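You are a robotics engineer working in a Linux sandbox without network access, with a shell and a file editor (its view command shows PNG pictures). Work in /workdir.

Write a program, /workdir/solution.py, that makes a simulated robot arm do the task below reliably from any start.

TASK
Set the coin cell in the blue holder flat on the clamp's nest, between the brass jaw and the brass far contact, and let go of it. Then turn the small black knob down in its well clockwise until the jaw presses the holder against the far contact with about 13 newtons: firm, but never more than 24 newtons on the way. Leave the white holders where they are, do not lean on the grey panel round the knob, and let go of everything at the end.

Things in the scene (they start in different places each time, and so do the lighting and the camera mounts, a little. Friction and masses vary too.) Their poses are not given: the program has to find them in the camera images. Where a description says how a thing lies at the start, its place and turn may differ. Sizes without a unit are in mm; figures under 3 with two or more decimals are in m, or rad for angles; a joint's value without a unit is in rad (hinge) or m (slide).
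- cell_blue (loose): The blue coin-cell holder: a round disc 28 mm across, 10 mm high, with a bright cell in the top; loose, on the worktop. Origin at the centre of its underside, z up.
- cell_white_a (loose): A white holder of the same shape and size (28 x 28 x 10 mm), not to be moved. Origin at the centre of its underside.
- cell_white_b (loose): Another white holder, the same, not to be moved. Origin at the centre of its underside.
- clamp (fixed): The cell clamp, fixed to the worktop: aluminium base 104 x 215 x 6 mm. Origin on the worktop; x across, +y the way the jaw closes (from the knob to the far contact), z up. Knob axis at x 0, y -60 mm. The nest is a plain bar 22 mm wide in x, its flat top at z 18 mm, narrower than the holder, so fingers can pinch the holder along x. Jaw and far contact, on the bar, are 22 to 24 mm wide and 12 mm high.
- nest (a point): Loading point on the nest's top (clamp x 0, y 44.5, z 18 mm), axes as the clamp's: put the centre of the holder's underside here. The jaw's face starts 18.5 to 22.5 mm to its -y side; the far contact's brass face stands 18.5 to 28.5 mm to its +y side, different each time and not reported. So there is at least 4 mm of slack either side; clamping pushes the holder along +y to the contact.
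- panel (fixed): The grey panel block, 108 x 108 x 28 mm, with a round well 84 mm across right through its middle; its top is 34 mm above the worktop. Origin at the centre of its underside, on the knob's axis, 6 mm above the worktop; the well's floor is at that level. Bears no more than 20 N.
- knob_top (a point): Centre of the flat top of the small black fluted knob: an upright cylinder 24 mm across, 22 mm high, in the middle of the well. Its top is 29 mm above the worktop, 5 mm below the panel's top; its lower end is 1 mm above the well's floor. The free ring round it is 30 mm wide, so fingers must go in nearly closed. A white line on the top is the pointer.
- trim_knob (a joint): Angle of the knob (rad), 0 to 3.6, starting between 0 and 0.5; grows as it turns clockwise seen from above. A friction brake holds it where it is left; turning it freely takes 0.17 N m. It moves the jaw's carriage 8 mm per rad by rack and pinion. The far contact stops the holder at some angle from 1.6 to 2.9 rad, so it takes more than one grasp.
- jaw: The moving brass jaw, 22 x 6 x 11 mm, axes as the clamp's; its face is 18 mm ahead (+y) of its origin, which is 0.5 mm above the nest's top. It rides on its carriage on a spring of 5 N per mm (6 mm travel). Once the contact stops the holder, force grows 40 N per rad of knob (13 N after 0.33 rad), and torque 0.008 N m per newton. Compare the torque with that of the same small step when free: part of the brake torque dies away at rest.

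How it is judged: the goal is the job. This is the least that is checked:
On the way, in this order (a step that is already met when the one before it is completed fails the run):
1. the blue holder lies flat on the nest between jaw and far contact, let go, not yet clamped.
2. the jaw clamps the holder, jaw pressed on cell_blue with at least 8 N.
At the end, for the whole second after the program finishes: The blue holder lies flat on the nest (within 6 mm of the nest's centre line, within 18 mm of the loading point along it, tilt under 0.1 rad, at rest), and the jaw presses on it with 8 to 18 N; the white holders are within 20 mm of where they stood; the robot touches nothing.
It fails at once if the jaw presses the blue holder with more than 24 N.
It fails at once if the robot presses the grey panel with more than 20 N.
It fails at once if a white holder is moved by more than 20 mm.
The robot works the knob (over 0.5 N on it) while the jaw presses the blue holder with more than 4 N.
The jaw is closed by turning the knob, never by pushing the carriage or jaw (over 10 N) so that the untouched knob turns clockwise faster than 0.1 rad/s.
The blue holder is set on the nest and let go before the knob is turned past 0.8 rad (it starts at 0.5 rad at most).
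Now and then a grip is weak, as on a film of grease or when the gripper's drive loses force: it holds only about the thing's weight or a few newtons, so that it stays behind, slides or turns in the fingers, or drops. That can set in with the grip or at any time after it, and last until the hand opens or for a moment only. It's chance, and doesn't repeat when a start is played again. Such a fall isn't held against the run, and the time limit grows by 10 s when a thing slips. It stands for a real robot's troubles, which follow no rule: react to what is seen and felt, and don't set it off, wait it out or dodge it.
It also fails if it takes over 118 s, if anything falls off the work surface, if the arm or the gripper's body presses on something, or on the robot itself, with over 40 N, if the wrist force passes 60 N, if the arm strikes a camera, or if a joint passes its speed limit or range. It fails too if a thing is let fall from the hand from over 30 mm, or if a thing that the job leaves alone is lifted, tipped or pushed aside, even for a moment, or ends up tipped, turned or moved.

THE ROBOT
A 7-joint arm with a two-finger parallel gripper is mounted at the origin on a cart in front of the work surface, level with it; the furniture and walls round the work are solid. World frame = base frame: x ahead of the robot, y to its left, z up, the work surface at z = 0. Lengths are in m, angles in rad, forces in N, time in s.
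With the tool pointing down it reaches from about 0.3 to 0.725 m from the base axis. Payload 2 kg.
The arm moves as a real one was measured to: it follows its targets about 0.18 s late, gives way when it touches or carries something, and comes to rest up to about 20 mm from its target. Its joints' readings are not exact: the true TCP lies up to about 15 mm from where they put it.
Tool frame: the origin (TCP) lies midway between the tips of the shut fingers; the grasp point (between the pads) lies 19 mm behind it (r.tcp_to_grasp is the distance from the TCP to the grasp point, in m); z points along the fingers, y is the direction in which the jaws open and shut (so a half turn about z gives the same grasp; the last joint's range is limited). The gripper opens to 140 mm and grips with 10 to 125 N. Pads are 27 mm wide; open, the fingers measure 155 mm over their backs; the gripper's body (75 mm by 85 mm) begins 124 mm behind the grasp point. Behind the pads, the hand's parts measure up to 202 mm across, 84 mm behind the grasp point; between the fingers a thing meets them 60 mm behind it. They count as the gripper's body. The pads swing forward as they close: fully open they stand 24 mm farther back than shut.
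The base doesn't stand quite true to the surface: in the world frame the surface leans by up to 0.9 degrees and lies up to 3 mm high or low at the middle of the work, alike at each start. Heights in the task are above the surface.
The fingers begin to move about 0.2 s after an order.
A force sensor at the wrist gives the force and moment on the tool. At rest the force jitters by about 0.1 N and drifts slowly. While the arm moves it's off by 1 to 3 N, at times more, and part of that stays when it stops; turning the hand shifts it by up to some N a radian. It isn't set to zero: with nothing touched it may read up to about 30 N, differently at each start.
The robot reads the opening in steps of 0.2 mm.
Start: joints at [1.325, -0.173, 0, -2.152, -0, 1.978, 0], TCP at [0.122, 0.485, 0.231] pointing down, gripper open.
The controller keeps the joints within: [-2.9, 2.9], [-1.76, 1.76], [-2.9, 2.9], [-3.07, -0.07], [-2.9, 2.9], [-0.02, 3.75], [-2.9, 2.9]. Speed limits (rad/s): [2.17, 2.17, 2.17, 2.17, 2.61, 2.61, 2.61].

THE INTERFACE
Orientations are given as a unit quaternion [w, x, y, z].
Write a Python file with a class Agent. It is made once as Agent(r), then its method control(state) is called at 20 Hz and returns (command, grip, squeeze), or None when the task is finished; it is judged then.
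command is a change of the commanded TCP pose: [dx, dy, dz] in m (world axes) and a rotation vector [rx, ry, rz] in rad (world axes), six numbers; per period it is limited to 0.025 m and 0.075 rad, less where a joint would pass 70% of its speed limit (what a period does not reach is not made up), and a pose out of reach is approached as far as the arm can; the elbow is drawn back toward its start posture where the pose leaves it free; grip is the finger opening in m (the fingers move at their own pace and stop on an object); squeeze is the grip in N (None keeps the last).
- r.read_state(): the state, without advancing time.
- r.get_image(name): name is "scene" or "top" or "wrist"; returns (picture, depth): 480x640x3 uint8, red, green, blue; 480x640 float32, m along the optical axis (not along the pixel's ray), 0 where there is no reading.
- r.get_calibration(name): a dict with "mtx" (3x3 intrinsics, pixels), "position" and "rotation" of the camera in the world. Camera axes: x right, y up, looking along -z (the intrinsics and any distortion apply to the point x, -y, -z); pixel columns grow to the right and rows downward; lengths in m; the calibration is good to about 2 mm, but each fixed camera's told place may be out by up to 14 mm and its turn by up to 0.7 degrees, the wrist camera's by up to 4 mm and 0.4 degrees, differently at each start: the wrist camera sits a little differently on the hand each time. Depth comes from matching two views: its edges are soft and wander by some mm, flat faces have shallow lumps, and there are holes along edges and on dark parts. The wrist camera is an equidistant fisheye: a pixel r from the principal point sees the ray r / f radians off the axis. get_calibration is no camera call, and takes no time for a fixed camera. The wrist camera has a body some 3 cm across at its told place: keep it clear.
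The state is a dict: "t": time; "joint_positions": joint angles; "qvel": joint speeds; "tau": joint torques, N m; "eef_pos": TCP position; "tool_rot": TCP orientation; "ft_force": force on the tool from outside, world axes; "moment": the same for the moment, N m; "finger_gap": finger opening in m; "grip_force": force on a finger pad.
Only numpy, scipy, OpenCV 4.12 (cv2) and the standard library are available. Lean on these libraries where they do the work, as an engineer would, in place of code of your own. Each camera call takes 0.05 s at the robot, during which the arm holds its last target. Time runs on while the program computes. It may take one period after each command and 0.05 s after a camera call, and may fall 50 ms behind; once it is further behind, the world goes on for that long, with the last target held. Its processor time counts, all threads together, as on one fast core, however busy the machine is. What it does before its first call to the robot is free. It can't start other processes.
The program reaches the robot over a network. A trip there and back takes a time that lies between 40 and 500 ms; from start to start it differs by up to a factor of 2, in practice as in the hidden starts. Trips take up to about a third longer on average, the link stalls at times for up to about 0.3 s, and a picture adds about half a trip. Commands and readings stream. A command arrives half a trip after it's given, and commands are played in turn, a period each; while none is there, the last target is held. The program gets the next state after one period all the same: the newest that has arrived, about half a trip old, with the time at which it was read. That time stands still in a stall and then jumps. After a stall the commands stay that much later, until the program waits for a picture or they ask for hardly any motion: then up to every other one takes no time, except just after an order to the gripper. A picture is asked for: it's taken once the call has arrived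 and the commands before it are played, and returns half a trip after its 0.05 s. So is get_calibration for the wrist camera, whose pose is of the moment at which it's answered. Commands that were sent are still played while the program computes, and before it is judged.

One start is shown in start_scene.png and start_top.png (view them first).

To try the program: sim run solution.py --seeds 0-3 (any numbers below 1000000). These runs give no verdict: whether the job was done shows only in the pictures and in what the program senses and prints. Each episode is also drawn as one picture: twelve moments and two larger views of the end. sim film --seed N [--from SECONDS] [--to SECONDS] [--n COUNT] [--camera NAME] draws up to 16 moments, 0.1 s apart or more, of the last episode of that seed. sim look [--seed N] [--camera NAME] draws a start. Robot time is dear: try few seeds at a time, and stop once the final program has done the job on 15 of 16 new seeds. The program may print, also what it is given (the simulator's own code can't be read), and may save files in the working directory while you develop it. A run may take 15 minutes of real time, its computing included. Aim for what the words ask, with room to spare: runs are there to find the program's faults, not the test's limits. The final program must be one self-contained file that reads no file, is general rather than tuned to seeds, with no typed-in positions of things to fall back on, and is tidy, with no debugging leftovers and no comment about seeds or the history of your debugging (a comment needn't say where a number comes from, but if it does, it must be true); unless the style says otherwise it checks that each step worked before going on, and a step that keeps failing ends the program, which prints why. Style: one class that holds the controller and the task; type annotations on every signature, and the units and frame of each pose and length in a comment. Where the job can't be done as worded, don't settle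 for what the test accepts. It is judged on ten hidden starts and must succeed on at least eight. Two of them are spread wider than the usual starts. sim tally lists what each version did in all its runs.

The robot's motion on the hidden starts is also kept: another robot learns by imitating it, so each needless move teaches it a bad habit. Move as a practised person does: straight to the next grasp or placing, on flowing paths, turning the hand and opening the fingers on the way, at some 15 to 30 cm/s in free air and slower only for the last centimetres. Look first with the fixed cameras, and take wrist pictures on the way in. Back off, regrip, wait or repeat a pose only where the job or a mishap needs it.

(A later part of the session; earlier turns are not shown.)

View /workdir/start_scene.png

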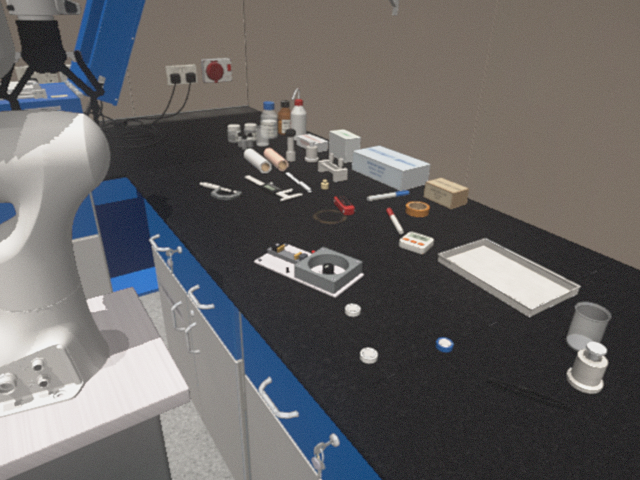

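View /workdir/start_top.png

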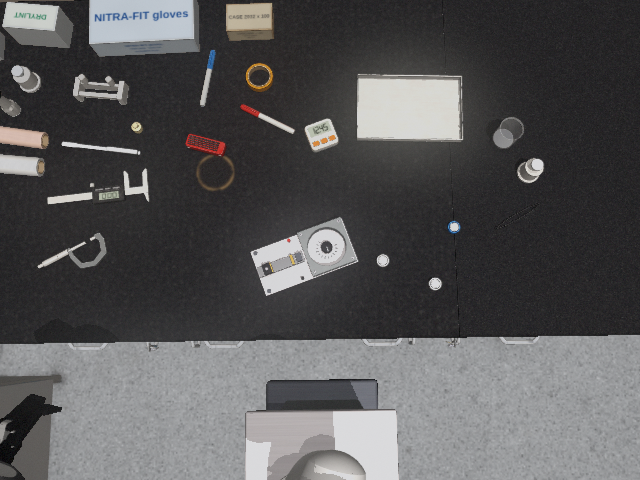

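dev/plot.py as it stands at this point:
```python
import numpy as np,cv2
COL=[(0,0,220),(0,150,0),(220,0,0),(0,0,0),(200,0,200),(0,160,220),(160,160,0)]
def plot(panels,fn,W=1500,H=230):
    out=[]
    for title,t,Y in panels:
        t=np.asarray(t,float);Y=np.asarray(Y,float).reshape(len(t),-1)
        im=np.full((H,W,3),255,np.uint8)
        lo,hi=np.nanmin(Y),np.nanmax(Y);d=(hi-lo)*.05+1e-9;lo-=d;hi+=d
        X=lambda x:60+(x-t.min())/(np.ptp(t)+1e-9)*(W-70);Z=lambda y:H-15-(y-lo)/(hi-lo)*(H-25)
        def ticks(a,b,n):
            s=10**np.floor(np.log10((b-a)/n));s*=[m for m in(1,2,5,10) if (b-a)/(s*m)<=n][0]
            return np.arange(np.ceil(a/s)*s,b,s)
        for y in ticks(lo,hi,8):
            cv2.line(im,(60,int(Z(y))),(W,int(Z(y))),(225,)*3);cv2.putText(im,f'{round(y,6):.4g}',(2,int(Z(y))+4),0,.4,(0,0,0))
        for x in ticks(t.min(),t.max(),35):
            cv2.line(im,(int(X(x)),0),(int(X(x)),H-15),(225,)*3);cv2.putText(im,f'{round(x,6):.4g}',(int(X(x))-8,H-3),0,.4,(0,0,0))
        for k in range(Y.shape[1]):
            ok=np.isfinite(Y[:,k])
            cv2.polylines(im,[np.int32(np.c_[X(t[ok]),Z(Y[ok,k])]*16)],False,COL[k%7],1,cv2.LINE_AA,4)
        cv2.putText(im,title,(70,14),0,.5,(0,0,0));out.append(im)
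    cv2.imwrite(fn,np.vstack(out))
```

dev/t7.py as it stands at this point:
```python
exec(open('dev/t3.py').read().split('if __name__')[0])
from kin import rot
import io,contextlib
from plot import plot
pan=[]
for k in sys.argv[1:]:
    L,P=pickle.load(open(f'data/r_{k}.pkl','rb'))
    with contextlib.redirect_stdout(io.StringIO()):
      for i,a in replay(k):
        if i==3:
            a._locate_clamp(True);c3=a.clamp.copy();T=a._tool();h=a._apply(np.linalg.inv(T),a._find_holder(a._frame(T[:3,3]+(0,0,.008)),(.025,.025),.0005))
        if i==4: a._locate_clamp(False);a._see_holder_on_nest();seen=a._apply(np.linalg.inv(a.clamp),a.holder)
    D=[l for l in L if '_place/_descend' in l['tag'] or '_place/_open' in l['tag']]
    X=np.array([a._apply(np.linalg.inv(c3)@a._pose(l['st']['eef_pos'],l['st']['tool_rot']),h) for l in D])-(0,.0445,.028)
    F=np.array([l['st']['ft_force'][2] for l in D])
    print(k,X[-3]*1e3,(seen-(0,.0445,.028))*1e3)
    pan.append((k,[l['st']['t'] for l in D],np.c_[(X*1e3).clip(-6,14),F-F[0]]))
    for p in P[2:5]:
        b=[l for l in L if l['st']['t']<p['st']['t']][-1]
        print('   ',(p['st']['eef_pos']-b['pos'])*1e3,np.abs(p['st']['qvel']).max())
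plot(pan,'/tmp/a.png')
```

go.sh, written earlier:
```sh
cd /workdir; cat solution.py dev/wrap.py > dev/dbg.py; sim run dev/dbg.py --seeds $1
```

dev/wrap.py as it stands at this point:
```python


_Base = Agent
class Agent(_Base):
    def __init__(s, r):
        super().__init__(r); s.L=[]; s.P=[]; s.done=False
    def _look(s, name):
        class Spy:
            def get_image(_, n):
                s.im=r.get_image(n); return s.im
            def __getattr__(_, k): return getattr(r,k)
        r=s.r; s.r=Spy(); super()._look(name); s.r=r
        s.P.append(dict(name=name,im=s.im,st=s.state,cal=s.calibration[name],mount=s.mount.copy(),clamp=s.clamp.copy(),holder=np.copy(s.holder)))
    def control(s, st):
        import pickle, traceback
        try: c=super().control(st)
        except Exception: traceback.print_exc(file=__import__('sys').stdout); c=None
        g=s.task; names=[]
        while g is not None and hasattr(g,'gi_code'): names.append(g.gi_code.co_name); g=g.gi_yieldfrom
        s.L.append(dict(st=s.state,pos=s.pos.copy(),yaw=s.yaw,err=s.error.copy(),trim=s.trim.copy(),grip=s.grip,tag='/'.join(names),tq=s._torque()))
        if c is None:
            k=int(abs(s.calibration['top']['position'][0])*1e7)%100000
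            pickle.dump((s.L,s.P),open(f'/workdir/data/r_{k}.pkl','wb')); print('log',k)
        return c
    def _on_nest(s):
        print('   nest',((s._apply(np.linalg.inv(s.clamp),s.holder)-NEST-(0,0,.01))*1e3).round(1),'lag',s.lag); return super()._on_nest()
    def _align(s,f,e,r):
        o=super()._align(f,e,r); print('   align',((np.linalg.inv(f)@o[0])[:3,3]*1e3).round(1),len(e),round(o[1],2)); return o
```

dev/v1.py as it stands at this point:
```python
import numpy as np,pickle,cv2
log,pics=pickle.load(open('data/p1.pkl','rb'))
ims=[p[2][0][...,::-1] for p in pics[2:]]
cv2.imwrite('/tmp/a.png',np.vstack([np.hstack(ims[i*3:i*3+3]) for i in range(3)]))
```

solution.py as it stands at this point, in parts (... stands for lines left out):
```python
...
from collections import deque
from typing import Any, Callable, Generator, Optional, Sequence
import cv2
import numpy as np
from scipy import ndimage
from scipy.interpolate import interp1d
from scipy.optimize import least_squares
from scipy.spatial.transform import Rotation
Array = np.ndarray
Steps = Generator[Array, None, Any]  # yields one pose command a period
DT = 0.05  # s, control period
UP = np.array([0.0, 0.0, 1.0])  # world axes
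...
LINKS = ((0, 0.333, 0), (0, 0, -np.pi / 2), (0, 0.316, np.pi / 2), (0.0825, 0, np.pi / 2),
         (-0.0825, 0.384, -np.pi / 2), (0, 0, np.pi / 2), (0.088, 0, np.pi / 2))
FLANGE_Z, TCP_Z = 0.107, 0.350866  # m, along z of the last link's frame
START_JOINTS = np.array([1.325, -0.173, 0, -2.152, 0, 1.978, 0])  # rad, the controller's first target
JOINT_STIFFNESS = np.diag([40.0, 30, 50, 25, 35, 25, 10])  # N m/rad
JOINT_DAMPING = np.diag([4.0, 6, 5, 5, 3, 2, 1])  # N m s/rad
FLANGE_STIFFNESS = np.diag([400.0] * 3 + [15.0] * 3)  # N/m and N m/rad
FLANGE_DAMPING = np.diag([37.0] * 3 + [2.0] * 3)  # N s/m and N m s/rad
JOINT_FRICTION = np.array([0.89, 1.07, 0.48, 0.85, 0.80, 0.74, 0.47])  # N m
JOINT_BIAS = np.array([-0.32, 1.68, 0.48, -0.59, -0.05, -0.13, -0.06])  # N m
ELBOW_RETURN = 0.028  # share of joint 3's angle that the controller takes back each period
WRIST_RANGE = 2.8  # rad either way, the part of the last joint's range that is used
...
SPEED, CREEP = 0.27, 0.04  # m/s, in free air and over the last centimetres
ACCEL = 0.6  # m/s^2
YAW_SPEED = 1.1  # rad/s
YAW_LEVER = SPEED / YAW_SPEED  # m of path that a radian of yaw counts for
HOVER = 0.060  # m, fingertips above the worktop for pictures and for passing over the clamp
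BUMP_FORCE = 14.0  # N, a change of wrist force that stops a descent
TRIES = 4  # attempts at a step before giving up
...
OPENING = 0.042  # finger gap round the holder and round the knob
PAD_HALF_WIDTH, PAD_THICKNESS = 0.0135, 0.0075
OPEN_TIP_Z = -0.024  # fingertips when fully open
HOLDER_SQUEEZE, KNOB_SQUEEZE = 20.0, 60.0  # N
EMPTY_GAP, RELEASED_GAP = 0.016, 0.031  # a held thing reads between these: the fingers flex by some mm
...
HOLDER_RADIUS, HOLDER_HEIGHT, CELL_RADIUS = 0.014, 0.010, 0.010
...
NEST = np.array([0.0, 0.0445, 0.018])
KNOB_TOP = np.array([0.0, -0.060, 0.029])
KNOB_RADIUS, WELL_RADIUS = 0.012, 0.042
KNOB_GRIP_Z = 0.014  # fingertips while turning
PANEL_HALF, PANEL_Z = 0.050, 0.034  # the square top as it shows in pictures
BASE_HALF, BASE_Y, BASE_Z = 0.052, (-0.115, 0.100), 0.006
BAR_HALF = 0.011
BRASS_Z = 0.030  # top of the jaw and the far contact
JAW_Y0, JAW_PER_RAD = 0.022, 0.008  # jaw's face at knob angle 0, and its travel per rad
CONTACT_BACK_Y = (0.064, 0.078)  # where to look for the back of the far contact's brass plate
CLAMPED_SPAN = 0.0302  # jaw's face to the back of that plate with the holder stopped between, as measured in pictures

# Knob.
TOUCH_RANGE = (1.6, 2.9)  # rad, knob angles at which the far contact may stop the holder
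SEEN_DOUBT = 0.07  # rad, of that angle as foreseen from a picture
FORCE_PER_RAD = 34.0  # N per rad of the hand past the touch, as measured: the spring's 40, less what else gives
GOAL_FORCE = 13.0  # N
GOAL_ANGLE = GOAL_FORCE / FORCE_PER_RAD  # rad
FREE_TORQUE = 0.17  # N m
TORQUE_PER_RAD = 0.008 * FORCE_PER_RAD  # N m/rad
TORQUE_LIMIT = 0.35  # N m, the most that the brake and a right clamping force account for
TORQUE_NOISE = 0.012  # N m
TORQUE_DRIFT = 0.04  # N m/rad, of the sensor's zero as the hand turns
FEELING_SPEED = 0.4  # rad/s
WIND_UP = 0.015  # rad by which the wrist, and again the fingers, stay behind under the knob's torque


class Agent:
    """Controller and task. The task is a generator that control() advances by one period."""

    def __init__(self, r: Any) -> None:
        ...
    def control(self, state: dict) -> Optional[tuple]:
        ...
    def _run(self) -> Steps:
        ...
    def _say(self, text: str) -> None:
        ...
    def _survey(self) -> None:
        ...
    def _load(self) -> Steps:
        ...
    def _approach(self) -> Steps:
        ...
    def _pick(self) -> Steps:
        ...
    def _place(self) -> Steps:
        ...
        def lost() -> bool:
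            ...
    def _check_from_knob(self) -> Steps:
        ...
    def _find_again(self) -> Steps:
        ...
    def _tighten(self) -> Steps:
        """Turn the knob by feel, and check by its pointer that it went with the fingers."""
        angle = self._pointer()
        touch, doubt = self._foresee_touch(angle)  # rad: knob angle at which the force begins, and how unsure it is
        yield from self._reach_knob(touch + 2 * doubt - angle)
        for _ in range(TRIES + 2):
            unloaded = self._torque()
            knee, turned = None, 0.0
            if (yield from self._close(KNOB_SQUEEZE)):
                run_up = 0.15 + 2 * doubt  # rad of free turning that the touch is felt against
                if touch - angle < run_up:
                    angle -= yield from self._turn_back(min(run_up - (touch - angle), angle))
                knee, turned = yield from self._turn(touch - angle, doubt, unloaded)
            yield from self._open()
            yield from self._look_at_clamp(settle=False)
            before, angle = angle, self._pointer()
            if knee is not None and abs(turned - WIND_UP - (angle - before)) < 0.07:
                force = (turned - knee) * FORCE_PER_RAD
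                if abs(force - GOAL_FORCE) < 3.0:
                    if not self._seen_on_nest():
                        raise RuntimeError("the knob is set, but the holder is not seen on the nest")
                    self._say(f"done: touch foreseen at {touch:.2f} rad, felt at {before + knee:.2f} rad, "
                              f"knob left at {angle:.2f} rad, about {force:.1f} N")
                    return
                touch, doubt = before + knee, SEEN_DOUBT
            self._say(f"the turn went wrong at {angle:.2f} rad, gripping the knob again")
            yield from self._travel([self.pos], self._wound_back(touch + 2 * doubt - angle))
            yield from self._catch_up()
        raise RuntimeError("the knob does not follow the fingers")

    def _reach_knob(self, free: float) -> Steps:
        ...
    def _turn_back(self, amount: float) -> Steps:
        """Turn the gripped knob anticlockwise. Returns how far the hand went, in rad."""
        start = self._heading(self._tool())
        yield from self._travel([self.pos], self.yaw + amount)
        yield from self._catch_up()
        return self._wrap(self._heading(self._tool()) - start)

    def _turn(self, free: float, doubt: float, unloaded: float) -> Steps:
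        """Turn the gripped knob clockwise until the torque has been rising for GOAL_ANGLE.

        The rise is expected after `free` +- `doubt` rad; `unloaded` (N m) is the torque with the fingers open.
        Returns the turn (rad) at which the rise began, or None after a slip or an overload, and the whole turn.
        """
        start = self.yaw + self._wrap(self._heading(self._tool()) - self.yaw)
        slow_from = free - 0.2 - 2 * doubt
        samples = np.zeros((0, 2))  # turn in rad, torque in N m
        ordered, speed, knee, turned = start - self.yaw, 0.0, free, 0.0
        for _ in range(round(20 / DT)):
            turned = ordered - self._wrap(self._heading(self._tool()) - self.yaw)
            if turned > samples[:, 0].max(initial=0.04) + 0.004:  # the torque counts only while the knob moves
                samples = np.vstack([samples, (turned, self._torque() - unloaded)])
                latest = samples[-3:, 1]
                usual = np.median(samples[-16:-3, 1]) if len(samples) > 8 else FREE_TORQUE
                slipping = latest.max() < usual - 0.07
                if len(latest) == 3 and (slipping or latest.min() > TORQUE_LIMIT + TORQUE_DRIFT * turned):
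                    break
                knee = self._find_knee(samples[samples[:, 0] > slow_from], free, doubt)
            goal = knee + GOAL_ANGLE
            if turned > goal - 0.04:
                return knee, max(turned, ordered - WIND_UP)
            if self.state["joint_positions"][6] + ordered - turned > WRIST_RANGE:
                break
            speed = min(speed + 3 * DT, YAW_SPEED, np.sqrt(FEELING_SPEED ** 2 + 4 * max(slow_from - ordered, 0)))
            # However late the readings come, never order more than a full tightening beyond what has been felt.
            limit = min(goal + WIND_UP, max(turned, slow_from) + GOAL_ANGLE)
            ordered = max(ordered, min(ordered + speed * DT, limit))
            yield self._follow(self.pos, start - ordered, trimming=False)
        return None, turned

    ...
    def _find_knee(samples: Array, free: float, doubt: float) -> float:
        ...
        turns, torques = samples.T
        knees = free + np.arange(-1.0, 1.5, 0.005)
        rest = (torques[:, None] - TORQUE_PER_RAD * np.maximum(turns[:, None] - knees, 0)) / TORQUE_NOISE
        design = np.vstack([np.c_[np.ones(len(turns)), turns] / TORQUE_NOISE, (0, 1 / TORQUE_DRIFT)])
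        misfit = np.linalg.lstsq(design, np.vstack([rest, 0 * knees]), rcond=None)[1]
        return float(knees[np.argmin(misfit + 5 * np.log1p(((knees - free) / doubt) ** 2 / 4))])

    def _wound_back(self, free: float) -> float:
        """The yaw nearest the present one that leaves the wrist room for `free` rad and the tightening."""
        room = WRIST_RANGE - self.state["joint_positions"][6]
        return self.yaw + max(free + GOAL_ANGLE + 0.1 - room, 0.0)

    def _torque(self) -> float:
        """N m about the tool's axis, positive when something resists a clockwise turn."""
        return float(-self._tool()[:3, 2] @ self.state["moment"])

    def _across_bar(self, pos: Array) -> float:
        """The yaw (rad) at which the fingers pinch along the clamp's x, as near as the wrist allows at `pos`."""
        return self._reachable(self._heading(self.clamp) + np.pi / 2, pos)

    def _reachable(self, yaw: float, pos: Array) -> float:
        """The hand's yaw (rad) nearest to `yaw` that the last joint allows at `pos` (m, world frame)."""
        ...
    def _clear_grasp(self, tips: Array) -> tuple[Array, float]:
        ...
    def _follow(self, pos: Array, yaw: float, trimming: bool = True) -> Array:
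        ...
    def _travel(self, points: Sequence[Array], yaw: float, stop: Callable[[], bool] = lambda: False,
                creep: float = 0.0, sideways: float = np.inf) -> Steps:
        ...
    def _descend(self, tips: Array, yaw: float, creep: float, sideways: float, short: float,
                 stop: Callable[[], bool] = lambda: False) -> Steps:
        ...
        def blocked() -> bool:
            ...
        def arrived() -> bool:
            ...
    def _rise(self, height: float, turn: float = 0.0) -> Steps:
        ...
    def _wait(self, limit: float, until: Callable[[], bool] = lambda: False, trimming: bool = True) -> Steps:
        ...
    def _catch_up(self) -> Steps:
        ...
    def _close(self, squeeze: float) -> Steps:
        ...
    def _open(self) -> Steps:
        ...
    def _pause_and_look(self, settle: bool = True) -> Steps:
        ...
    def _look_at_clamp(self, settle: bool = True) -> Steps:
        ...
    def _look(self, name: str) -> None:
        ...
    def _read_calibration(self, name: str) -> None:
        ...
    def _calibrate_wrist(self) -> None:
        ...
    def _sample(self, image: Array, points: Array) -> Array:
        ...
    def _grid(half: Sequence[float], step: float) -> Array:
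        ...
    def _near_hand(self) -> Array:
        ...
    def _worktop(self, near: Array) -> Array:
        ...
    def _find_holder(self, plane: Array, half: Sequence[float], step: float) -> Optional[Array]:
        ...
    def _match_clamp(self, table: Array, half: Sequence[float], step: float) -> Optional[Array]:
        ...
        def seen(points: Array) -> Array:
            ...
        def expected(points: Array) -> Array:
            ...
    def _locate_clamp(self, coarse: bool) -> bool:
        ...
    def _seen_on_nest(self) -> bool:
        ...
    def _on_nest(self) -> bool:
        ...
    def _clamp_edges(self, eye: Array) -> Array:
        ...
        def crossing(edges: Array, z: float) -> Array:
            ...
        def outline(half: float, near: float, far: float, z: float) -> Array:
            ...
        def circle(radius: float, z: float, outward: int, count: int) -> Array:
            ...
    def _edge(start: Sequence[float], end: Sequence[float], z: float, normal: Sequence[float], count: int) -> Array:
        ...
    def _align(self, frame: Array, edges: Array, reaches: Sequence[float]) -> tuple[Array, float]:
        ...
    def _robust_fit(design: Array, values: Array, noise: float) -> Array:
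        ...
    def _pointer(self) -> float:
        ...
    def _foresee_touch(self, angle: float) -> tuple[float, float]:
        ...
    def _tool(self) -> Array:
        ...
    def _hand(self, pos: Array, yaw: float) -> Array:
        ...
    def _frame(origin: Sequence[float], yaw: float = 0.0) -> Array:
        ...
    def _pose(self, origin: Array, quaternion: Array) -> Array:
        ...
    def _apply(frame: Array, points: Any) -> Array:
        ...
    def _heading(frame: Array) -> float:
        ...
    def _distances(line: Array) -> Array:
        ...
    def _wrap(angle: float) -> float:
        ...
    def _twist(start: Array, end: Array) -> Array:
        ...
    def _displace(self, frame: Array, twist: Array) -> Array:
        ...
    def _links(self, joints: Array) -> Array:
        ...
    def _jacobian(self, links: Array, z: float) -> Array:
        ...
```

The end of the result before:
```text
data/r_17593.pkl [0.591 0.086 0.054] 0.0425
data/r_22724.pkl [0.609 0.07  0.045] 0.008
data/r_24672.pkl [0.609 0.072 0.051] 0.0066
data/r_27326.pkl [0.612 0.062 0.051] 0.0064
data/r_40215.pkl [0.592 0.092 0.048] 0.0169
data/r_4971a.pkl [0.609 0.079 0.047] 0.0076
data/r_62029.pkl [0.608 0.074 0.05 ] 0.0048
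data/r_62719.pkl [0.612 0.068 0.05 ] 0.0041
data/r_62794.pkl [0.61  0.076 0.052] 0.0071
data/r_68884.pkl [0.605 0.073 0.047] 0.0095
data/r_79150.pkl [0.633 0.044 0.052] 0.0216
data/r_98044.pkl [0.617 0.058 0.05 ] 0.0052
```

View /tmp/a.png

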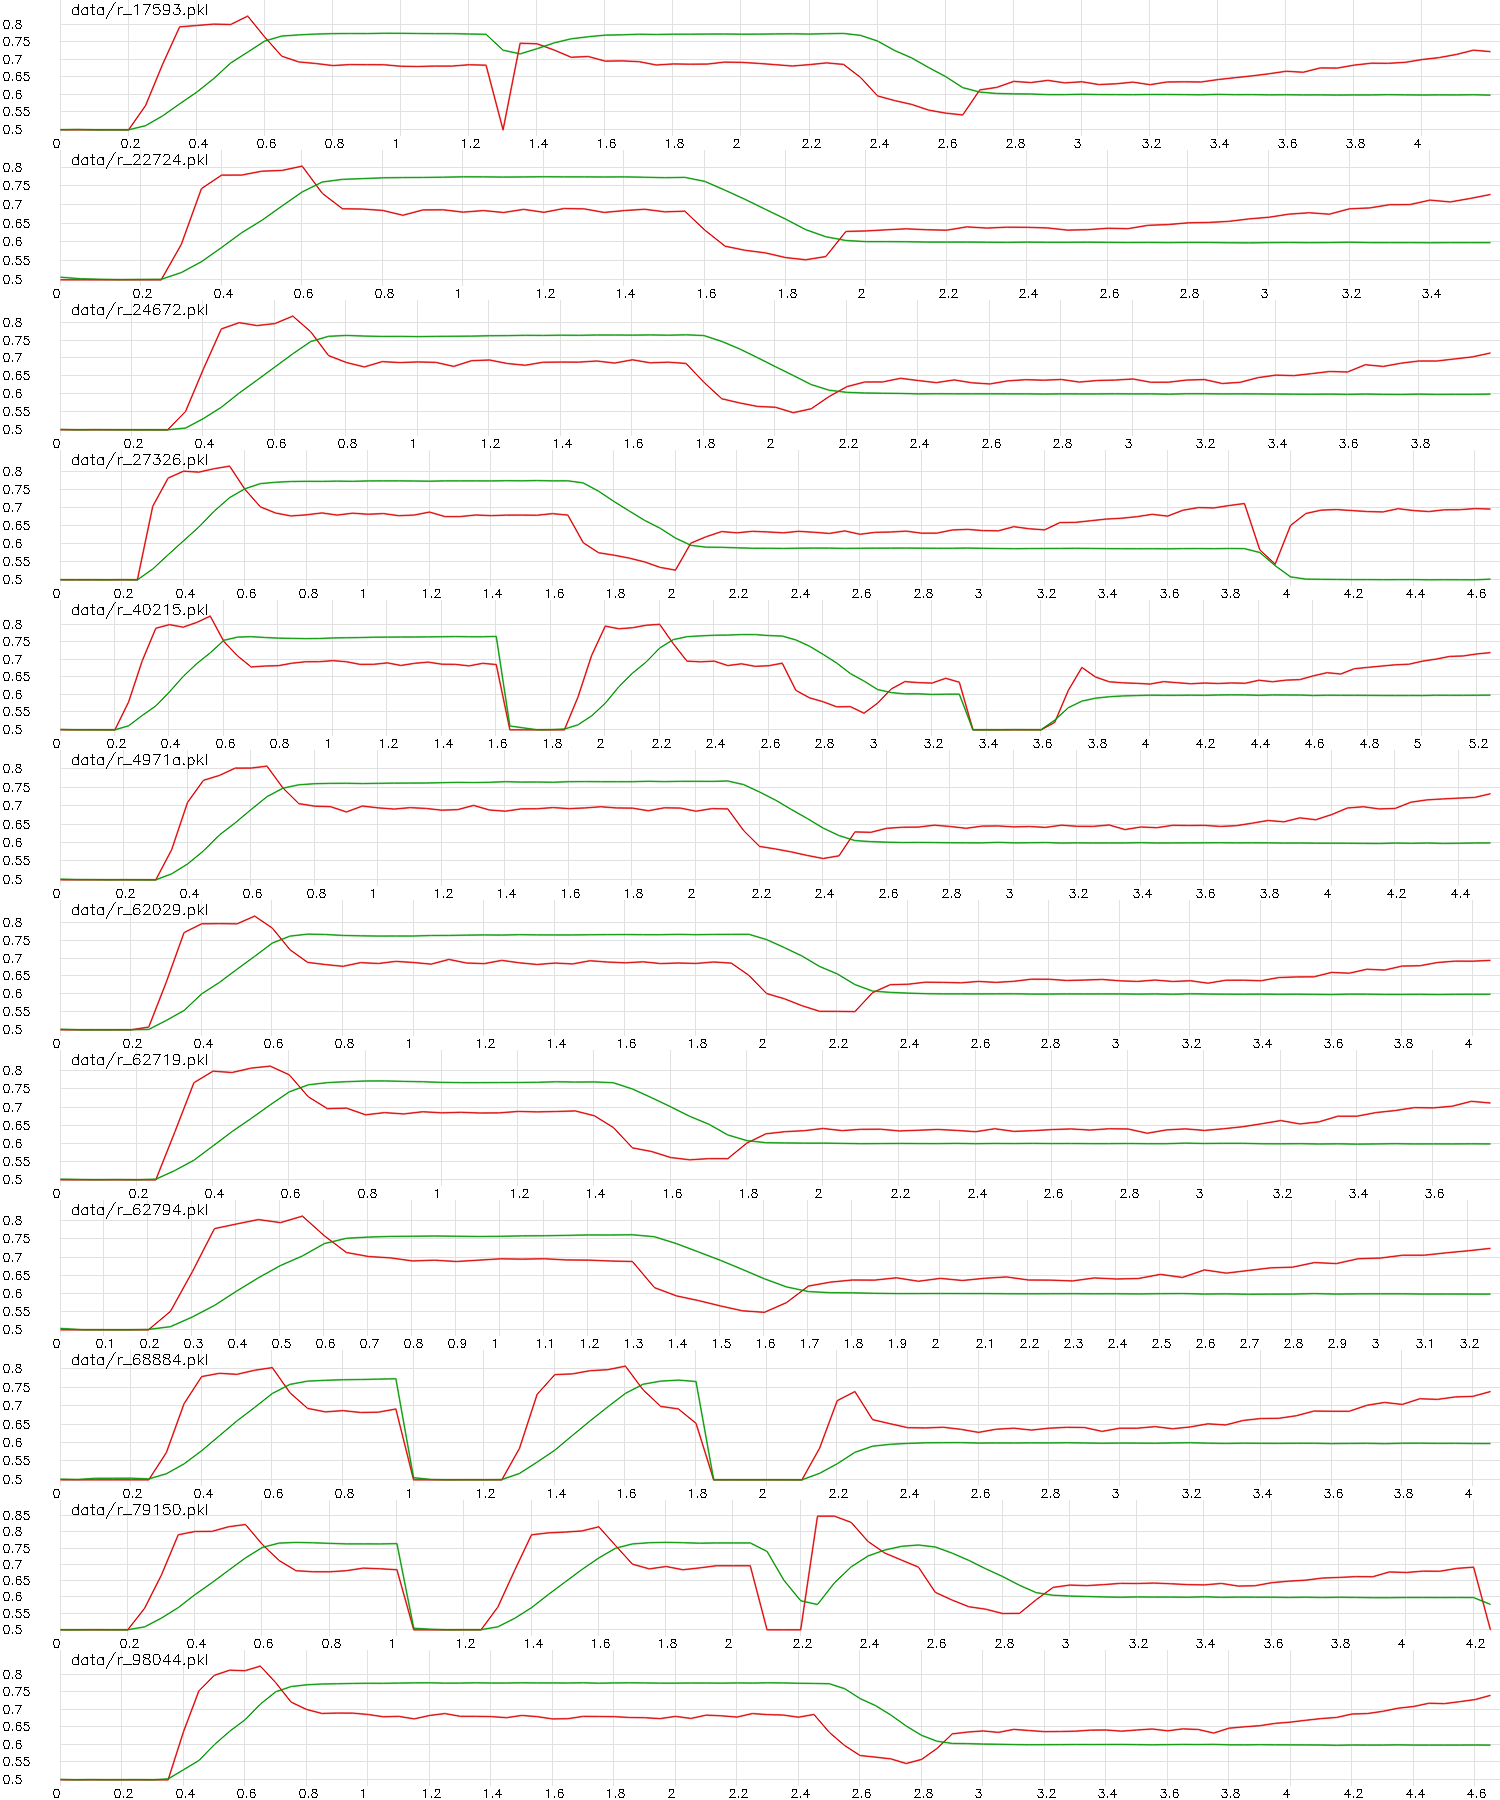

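```bash
cd /workdir; python3 - <<'E'
s=open('solution.py').read()
def cut(s,a,b,new):
    i=s.index(a);j=s.index(b,i);return s[:i]+new+s[j:]
def rep(a,b):
    global s
    assert a in s,a
    s=s.replace(a,b)
s=cut(s,"FREE_TORQUE =","FEELING_SPEED",'''TORQUE_PER_N = 0.008  # N m on the knob per N of clamping force
FREE_TORQUE = 0.17 + 0.44  # N m at the last joint: the knob's brake, and the joint's own friction as measured
WRIST_DRAG, WRIST_INERTIA = 0.07, 0.05  # N m s/rad and N m s^2/rad of the last joint, as measured
FELT_FORCE = 2.5  # N, the least clamping force that is told from none
''')
s=cut(s,"    def _turn(self","    def _wound_back",'''    def _turn(self, free: float, doubt: float) -> Steps:
        """Turn the gripped knob clockwise to the goal force, which is expected to begin after `free` +- `doubt` rad.

        The force is felt in the last joint's torque: the wrist sensor's zero can drift with the turn as fast as the
        clamping torque grows. Returns the turn (rad) at which it began, or None if unsure, and the whole turn.
        """
        start = self.yaw + self._wrap(self._heading(self._tool()) - self.yaw)
        slow_from = free - 0.12 - 2 * doubt
        readings: deque = deque([self.state], maxlen=3)
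        samples = np.zeros((0, 2))  # turn in rad, torque in N m
        ordered, speed, turned, knee, force = start - self.yaw, 0.0, 0.0, free, 0.0
        for _ in range(round(20 / DT)):
            before, turned = turned, ordered - self._wrap(self._heading(self._tool()) - self.yaw)
            if self.state["t"] > readings[-1]["t"]:
                readings.append(self.state)
                torque = self._steady_torque(readings)
                if torque is not None:
                    samples = np.vstack([samples, (before, torque)])
            if len(samples) >= 2:
                level = np.median(np.r_[samples[samples[:, 0] < free - 2 * doubt, 1], [FREE_TORQUE] * 3])
                if samples[-2:, 1].max() < level - 0.06:  # the knob slips in the fingers
                    break
                where, torque = samples[-4:].mean(axis=0)
                force = (torque - level) / TORQUE_PER_N
                knee = where - force / FORCE_PER_RAD if force > FELT_FORCE else max(free, where)
            goal = knee + GOAL_ANGLE
            if turned > goal - 0.05:
                return knee if force > FELT_FORCE else None, max(turned, ordered - WIND_UP)
            if knee > free + 6 * doubt or self.state["joint_positions"][6] + ordered - turned > WRIST_RANGE:
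                break
            speed = min(speed + 3 * DT, YAW_SPEED, np.sqrt(FEELING_SPEED ** 2 + 4 * max(slow_from - ordered, 0)))
            # However late the readings come, never order more than a full tightening beyond what has been felt.
            limit = min(goal + WIND_UP, max(turned, slow_from) + GOAL_ANGLE)
            ordered = max(ordered, min(ordered + speed * DT, limit))
            yield self._follow(self.pos, start - ordered, trimming=False)
        return None, turned

    @staticmethod
    def _steady_torque(readings: Sequence[dict]) -> Optional[float]:
        """The last joint's torque (N m), less drag and inertia, at the middle of three readings of an even turn."""
        speeds = np.array([reading["qvel"][6] for reading in readings])
        span = readings[-1]["t"] - readings[0]["t"]
        if len(speeds) < 3 or span > 3 * DT or speeds.min() < 0.1 or abs(np.diff(speeds)).max() > 0.05:
            return None
        return readings[1]["tau"][6] - WRIST_DRAG * speeds[1] - WRIST_INERTIA * (speeds[2] - speeds[0]) / span

''')
s=cut(s,"    def _torque","    def _across_bar","")
rep("            unloaded = self._torque()\n","")
rep("doubt, unloaded)","doubt)")
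rep("run_up = 0.15 + 2 * doubt","run_up = 0.2 + 2 * doubt")
open('solution.py','w').write(s)
E
sed -i "s/tq=s._torque()/tq=s.state['tau'][6]/" dev/wrap.py
cat > dev/t11.py <<'E'
import sys,pickle,numpy as np,glob
sys.path.insert(0,'.')
from solution import *
from plot import plot
pan=[]
for f in ([f'data/r_{k}.pkl' for k in sys.argv[1:]] or sorted(glob.glob('data/r_*'))):
    L,P=pickle.load(open(f,'rb'));T=[l['st'] for l in L if '_tighten' in l['tag']];rd=deque([T[0]],3);S=[]
    for st in T:
        if st['t']>rd[-1]['t']:
            rd.append(st);x=Agent._steady_torque(rd)
            if x is not None:S.append((rd[1]['joint_positions'][6]-T[0]['joint_positions'][6],(x-.61)/.008))
    S=np.array(S);pan.append((f,S[:,0],S[:,1].clip(-25,32)))
plot(pan,'/tmp/a.png',H=130)
E
python3 dev/t11.py
```

View /tmp/a.png

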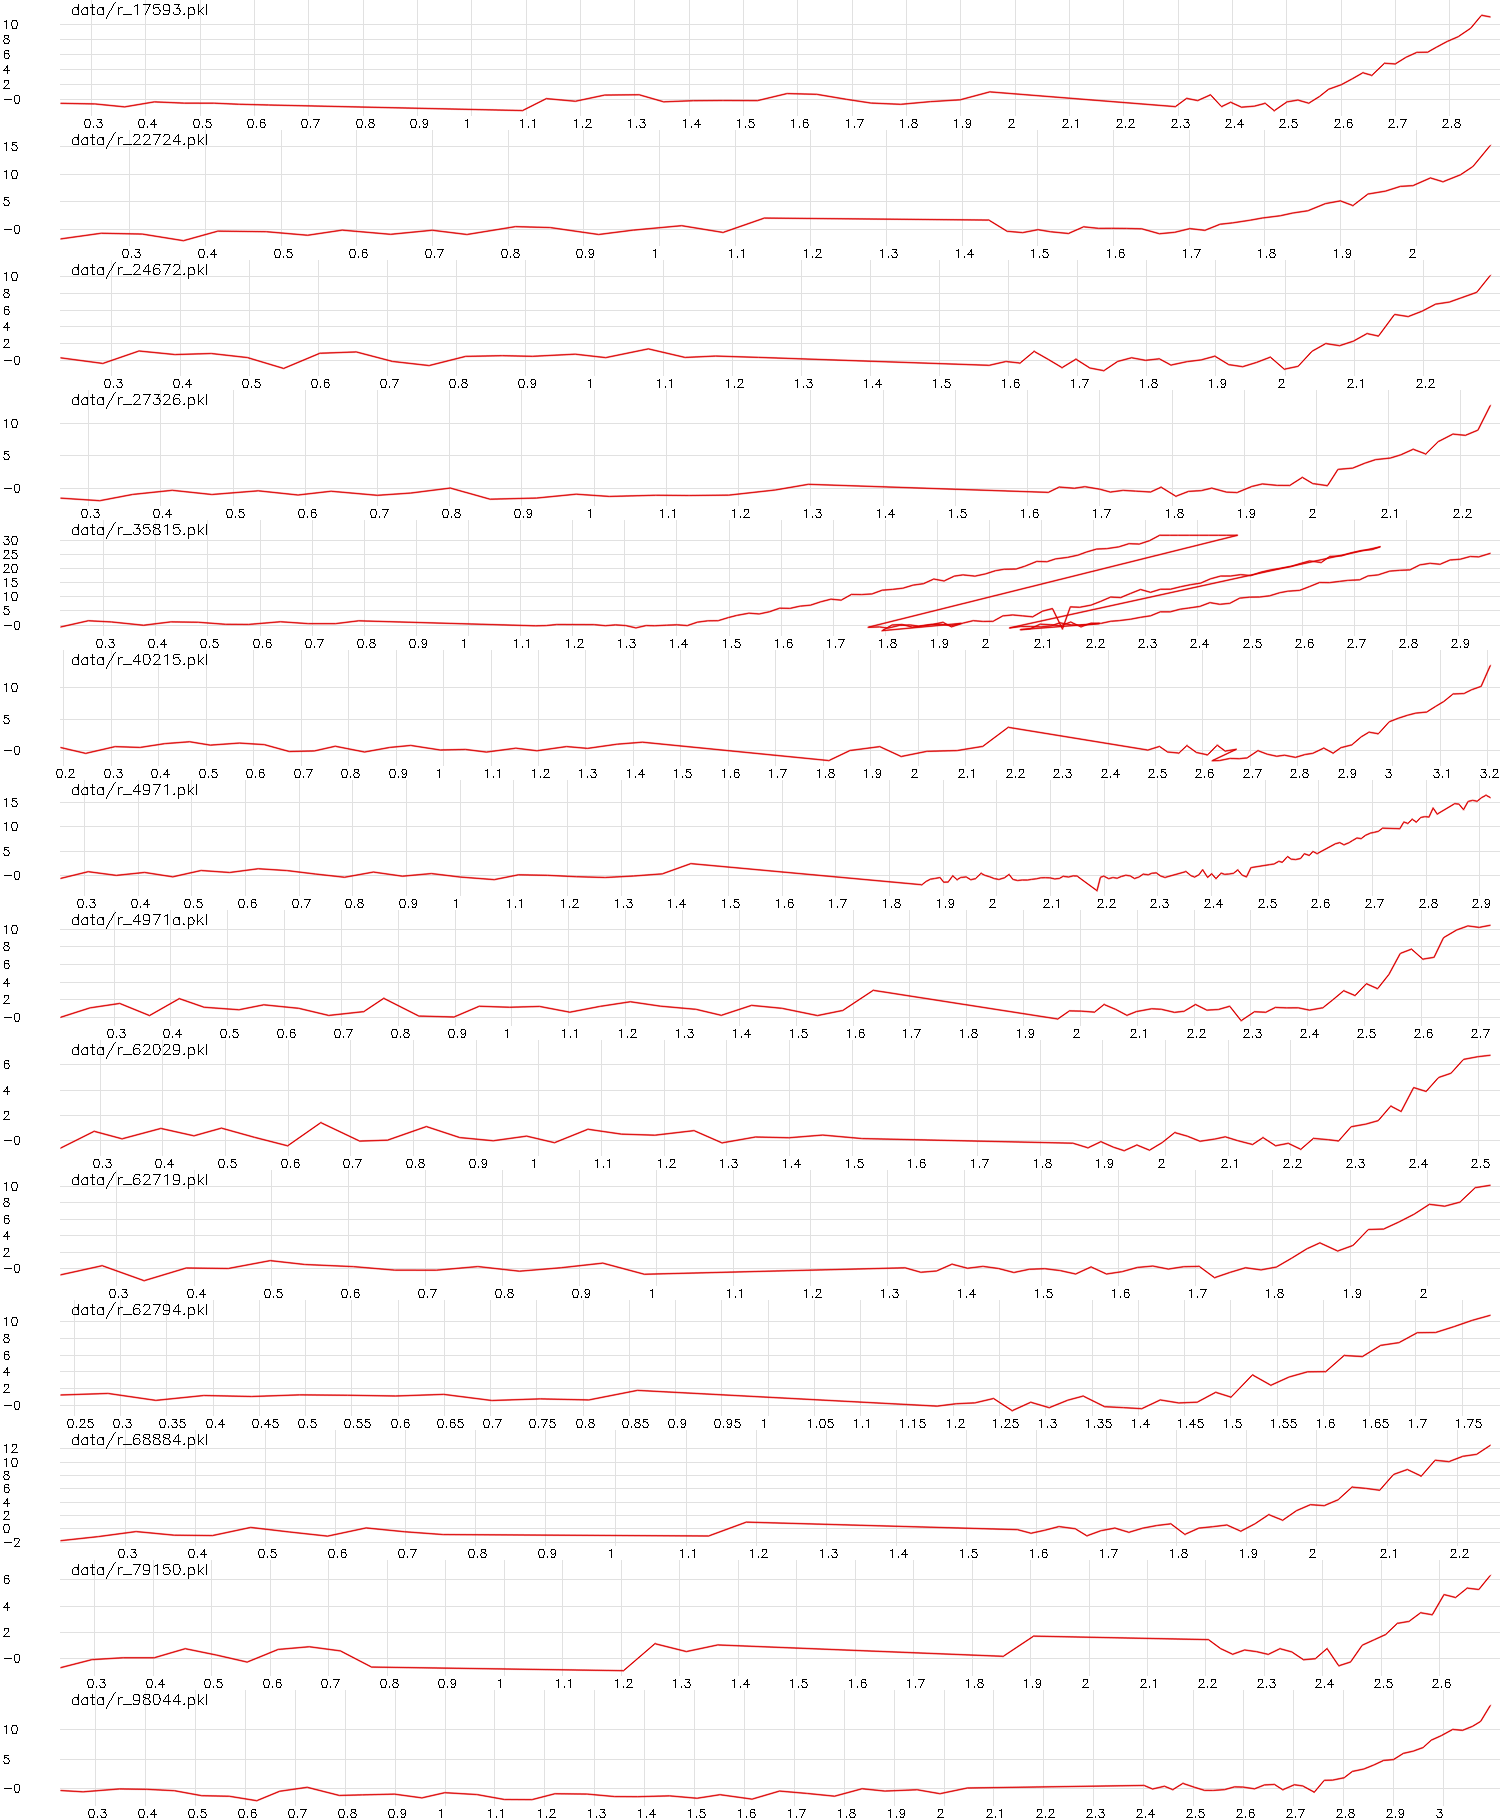

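```bash
cd /workdir; python3 - <<'E'
s=open('solution.py').read()
s=s.replace("where, torque = samples[-4:].mean(axis=0)","where, torque = np.median(samples[-5:], axis=0)").replace("abs(np.diff(speeds)).max() > 0.05","abs(np.diff(speeds)).max() > 0.035")
open('solution.py','w').write(s)
E
bash dev/go.sh 5,6,10,12 | grep -v align; python3 dev/t11.py 35815 79150 68884 40215; cp /tmp/a.png /tmp/c.png;  python3 dev/t7.py 35815 79150 68884 40215
```

View /tmp/c.png

View /tmp/a.png

```text
seed 5: ran (21.62 s, 0.44 s of it while the program computed)
  peaks (forces smoothed over 0.04 s; joint_speed as a share of its limit): {'wrist_N': 5.23, 'joint_speed': 0.41}
  printed:
       nest [ 1.6 -1.5 -0.6] lag 9
       nest [ 1.7  5.6 -0.5] lag 9
    19.2 s: done: touch foreseen at 1.84 rad, felt at 1.79 rad, knob left at 2.20 rad, about 14.3 N
    log 35815
seed 6: ran (21.32 s, 0.34 s of it while the program computed)
  peaks (forces smoothed over 0.04 s; joint_speed as a share of its limit): {'wrist_N': 9.25, 'joint_speed': 0.41}
  printed:
       nest [ 1.  -0.3 -0.4] lag 7
       nest [ 0.3 12.2 -0.3] lag 7
    19.1 s: done: touch foreseen at 2.64 rad, felt at 2.61 rad, knob left at 2.97 rad, about 13.0 N
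    log 79150
seed 10: ran (20.33 s, 0.43 s of it while the program computed)
  peaks (forces smoothed over 0.04 s; joint_speed as a share of its limit): {'wrist_N': 10.66, 'joint_speed': 0.42}
  printed:
       nest [ 3.2 -0.7 -0.5] lag 7
       nest [ 2.9  9.8 -0.1] lag 7
    18.0 s: done: touch foreseen at 2.27 rad, felt at 2.32 rad, knob left at 2.69 rad, about 12.9 N
    log 68884
seed 12: ran (20.7 s, 0.33 s of it while the program computed)
  peaks (forces smoothed over 0.04 s; joint_speed as a share of its limit): {'wrist_N': 4.73, 'joint_speed': 0.41}
  printed:
       nest [ 1.9 -1.1 -0.5] lag 7
       nest [ 1.8 14.1 -0.4] lag 7
    18.5 s: done: touch foreseen at 2.90 rad, felt at 2.89 rad, knob left at 3.29 rad, about 14.0 N
    log 40215
seed 5 drawn, picture: /workdir/pics/film_24_5.png
seed 6 drawn, picture: /workdir/pics/film_24_6.png
seed 10 drawn, picture: /workdir/pics/film_24_10.png
seed 12 drawn, picture: /workdir/pics/film_24_12.png
4 run
Traceback (most recent call last):
  File "/workdir/dev/t7.py", line 12, in <module>
    if i==4: a._locate_clamp(False);a._see_holder_on_nest();seen=a._apply(np.linalg.inv(a.clamp),a.holder)
                                    ^^^^^^^^^^^^^^^^^^^^^
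AttributeError: 'Agent' object has no attribute '_see_holder_on_nest'
```

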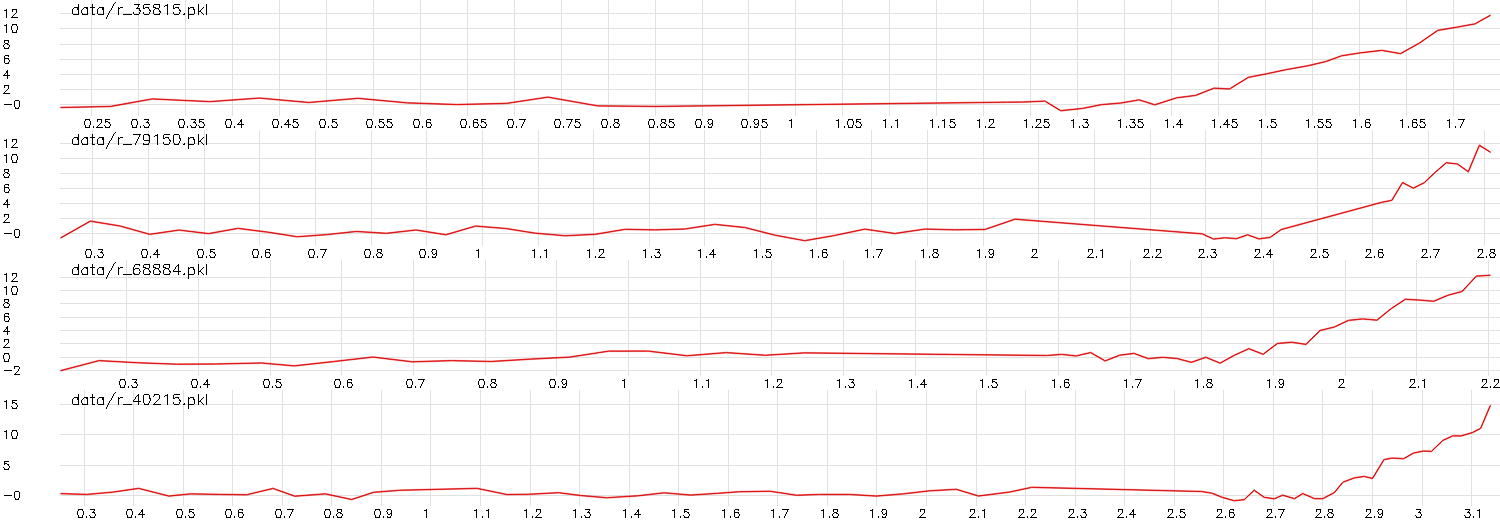

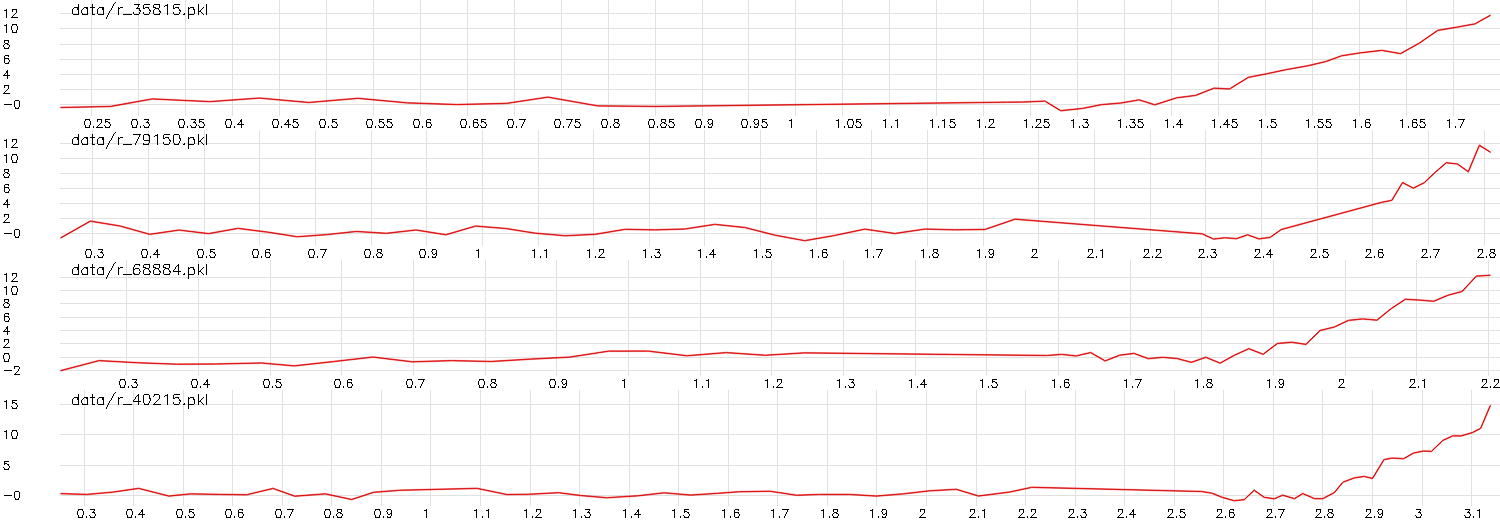

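```bash
cd /workdir; sed -i 's/_see_holder_on_nest/_seen_on_nest/' dev/t7.py; python3 dev/t7.py 35815 79150 68884 40215 98044 17593
```

View /tmp/a.png

```text
35815 [ 1.2411 -0.5128 -0.499 ] [ 1.6112 -1.4894 -0.6474]
    [-0.9078  1.1837  0.3107] 0.08904921745823136
    [ 0.8028  0.637  -1.6905] 0.003049129754536381
    [ 1.0186 -1.9834 -0.9899] 0.002787805423119922
79150 [ 0.2563  0.45   -0.8542] [ 0.9816 -0.2857 -0.3675]
    [-0.0207 -0.6701 -1.3051] 0.08802034180264412
    [-0.4218  2.0528 -0.4837] 0.005828263999444999
    [ 2.5432 -1.9494 -0.4636] 0.002503018829918025
68884 [ 2.5792  0.3484 -0.6564] [ 3.2287 -0.6903 -0.4627]
    [-0.701   0.6286 -0.325 ] 0.10803412040406209
    [-1.4484  0.6885 -0.2718] 0.0030911326329410927
    [-0.0083 -1.2308  0.1048] 0.011757559886857338
40215 [ 1.22   -0.1486 -1.4748] [ 1.9284 -1.0978 -0.4641]
    [ 0.2453 -0.5009 -1.0297] 0.10818956778938103
    [ 1.5949  1.3632 -0.1284] 0.0025324775174536073
    [ 0.3815 -1.5547 -0.3462] 0.005032947233292289
98044 [ 0.7981  0.9378 -1.6882] [ 2.0171 -0.7182 -0.4187]
    [-0.6078  0.5124 -0.3207] 0.06130984022598087
    [ 1.2132  0.383  -0.7121] 0.014523785502244028
    [ 0.0447 -1.809   1.882 ] 0.003729201611482414
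17593 [ 0.8544  0.7845 -0.6518] [ 1.6262  0.1697 -0.4469]
    [-0.7519  1.1967 -0.4024] 0.15549668777022546
    [ 0.0703  0.9553 -1.2213] 0.004423641439124925
    [ 1.4766 -1.8745 -0.2329] 0.013834107024067777
```

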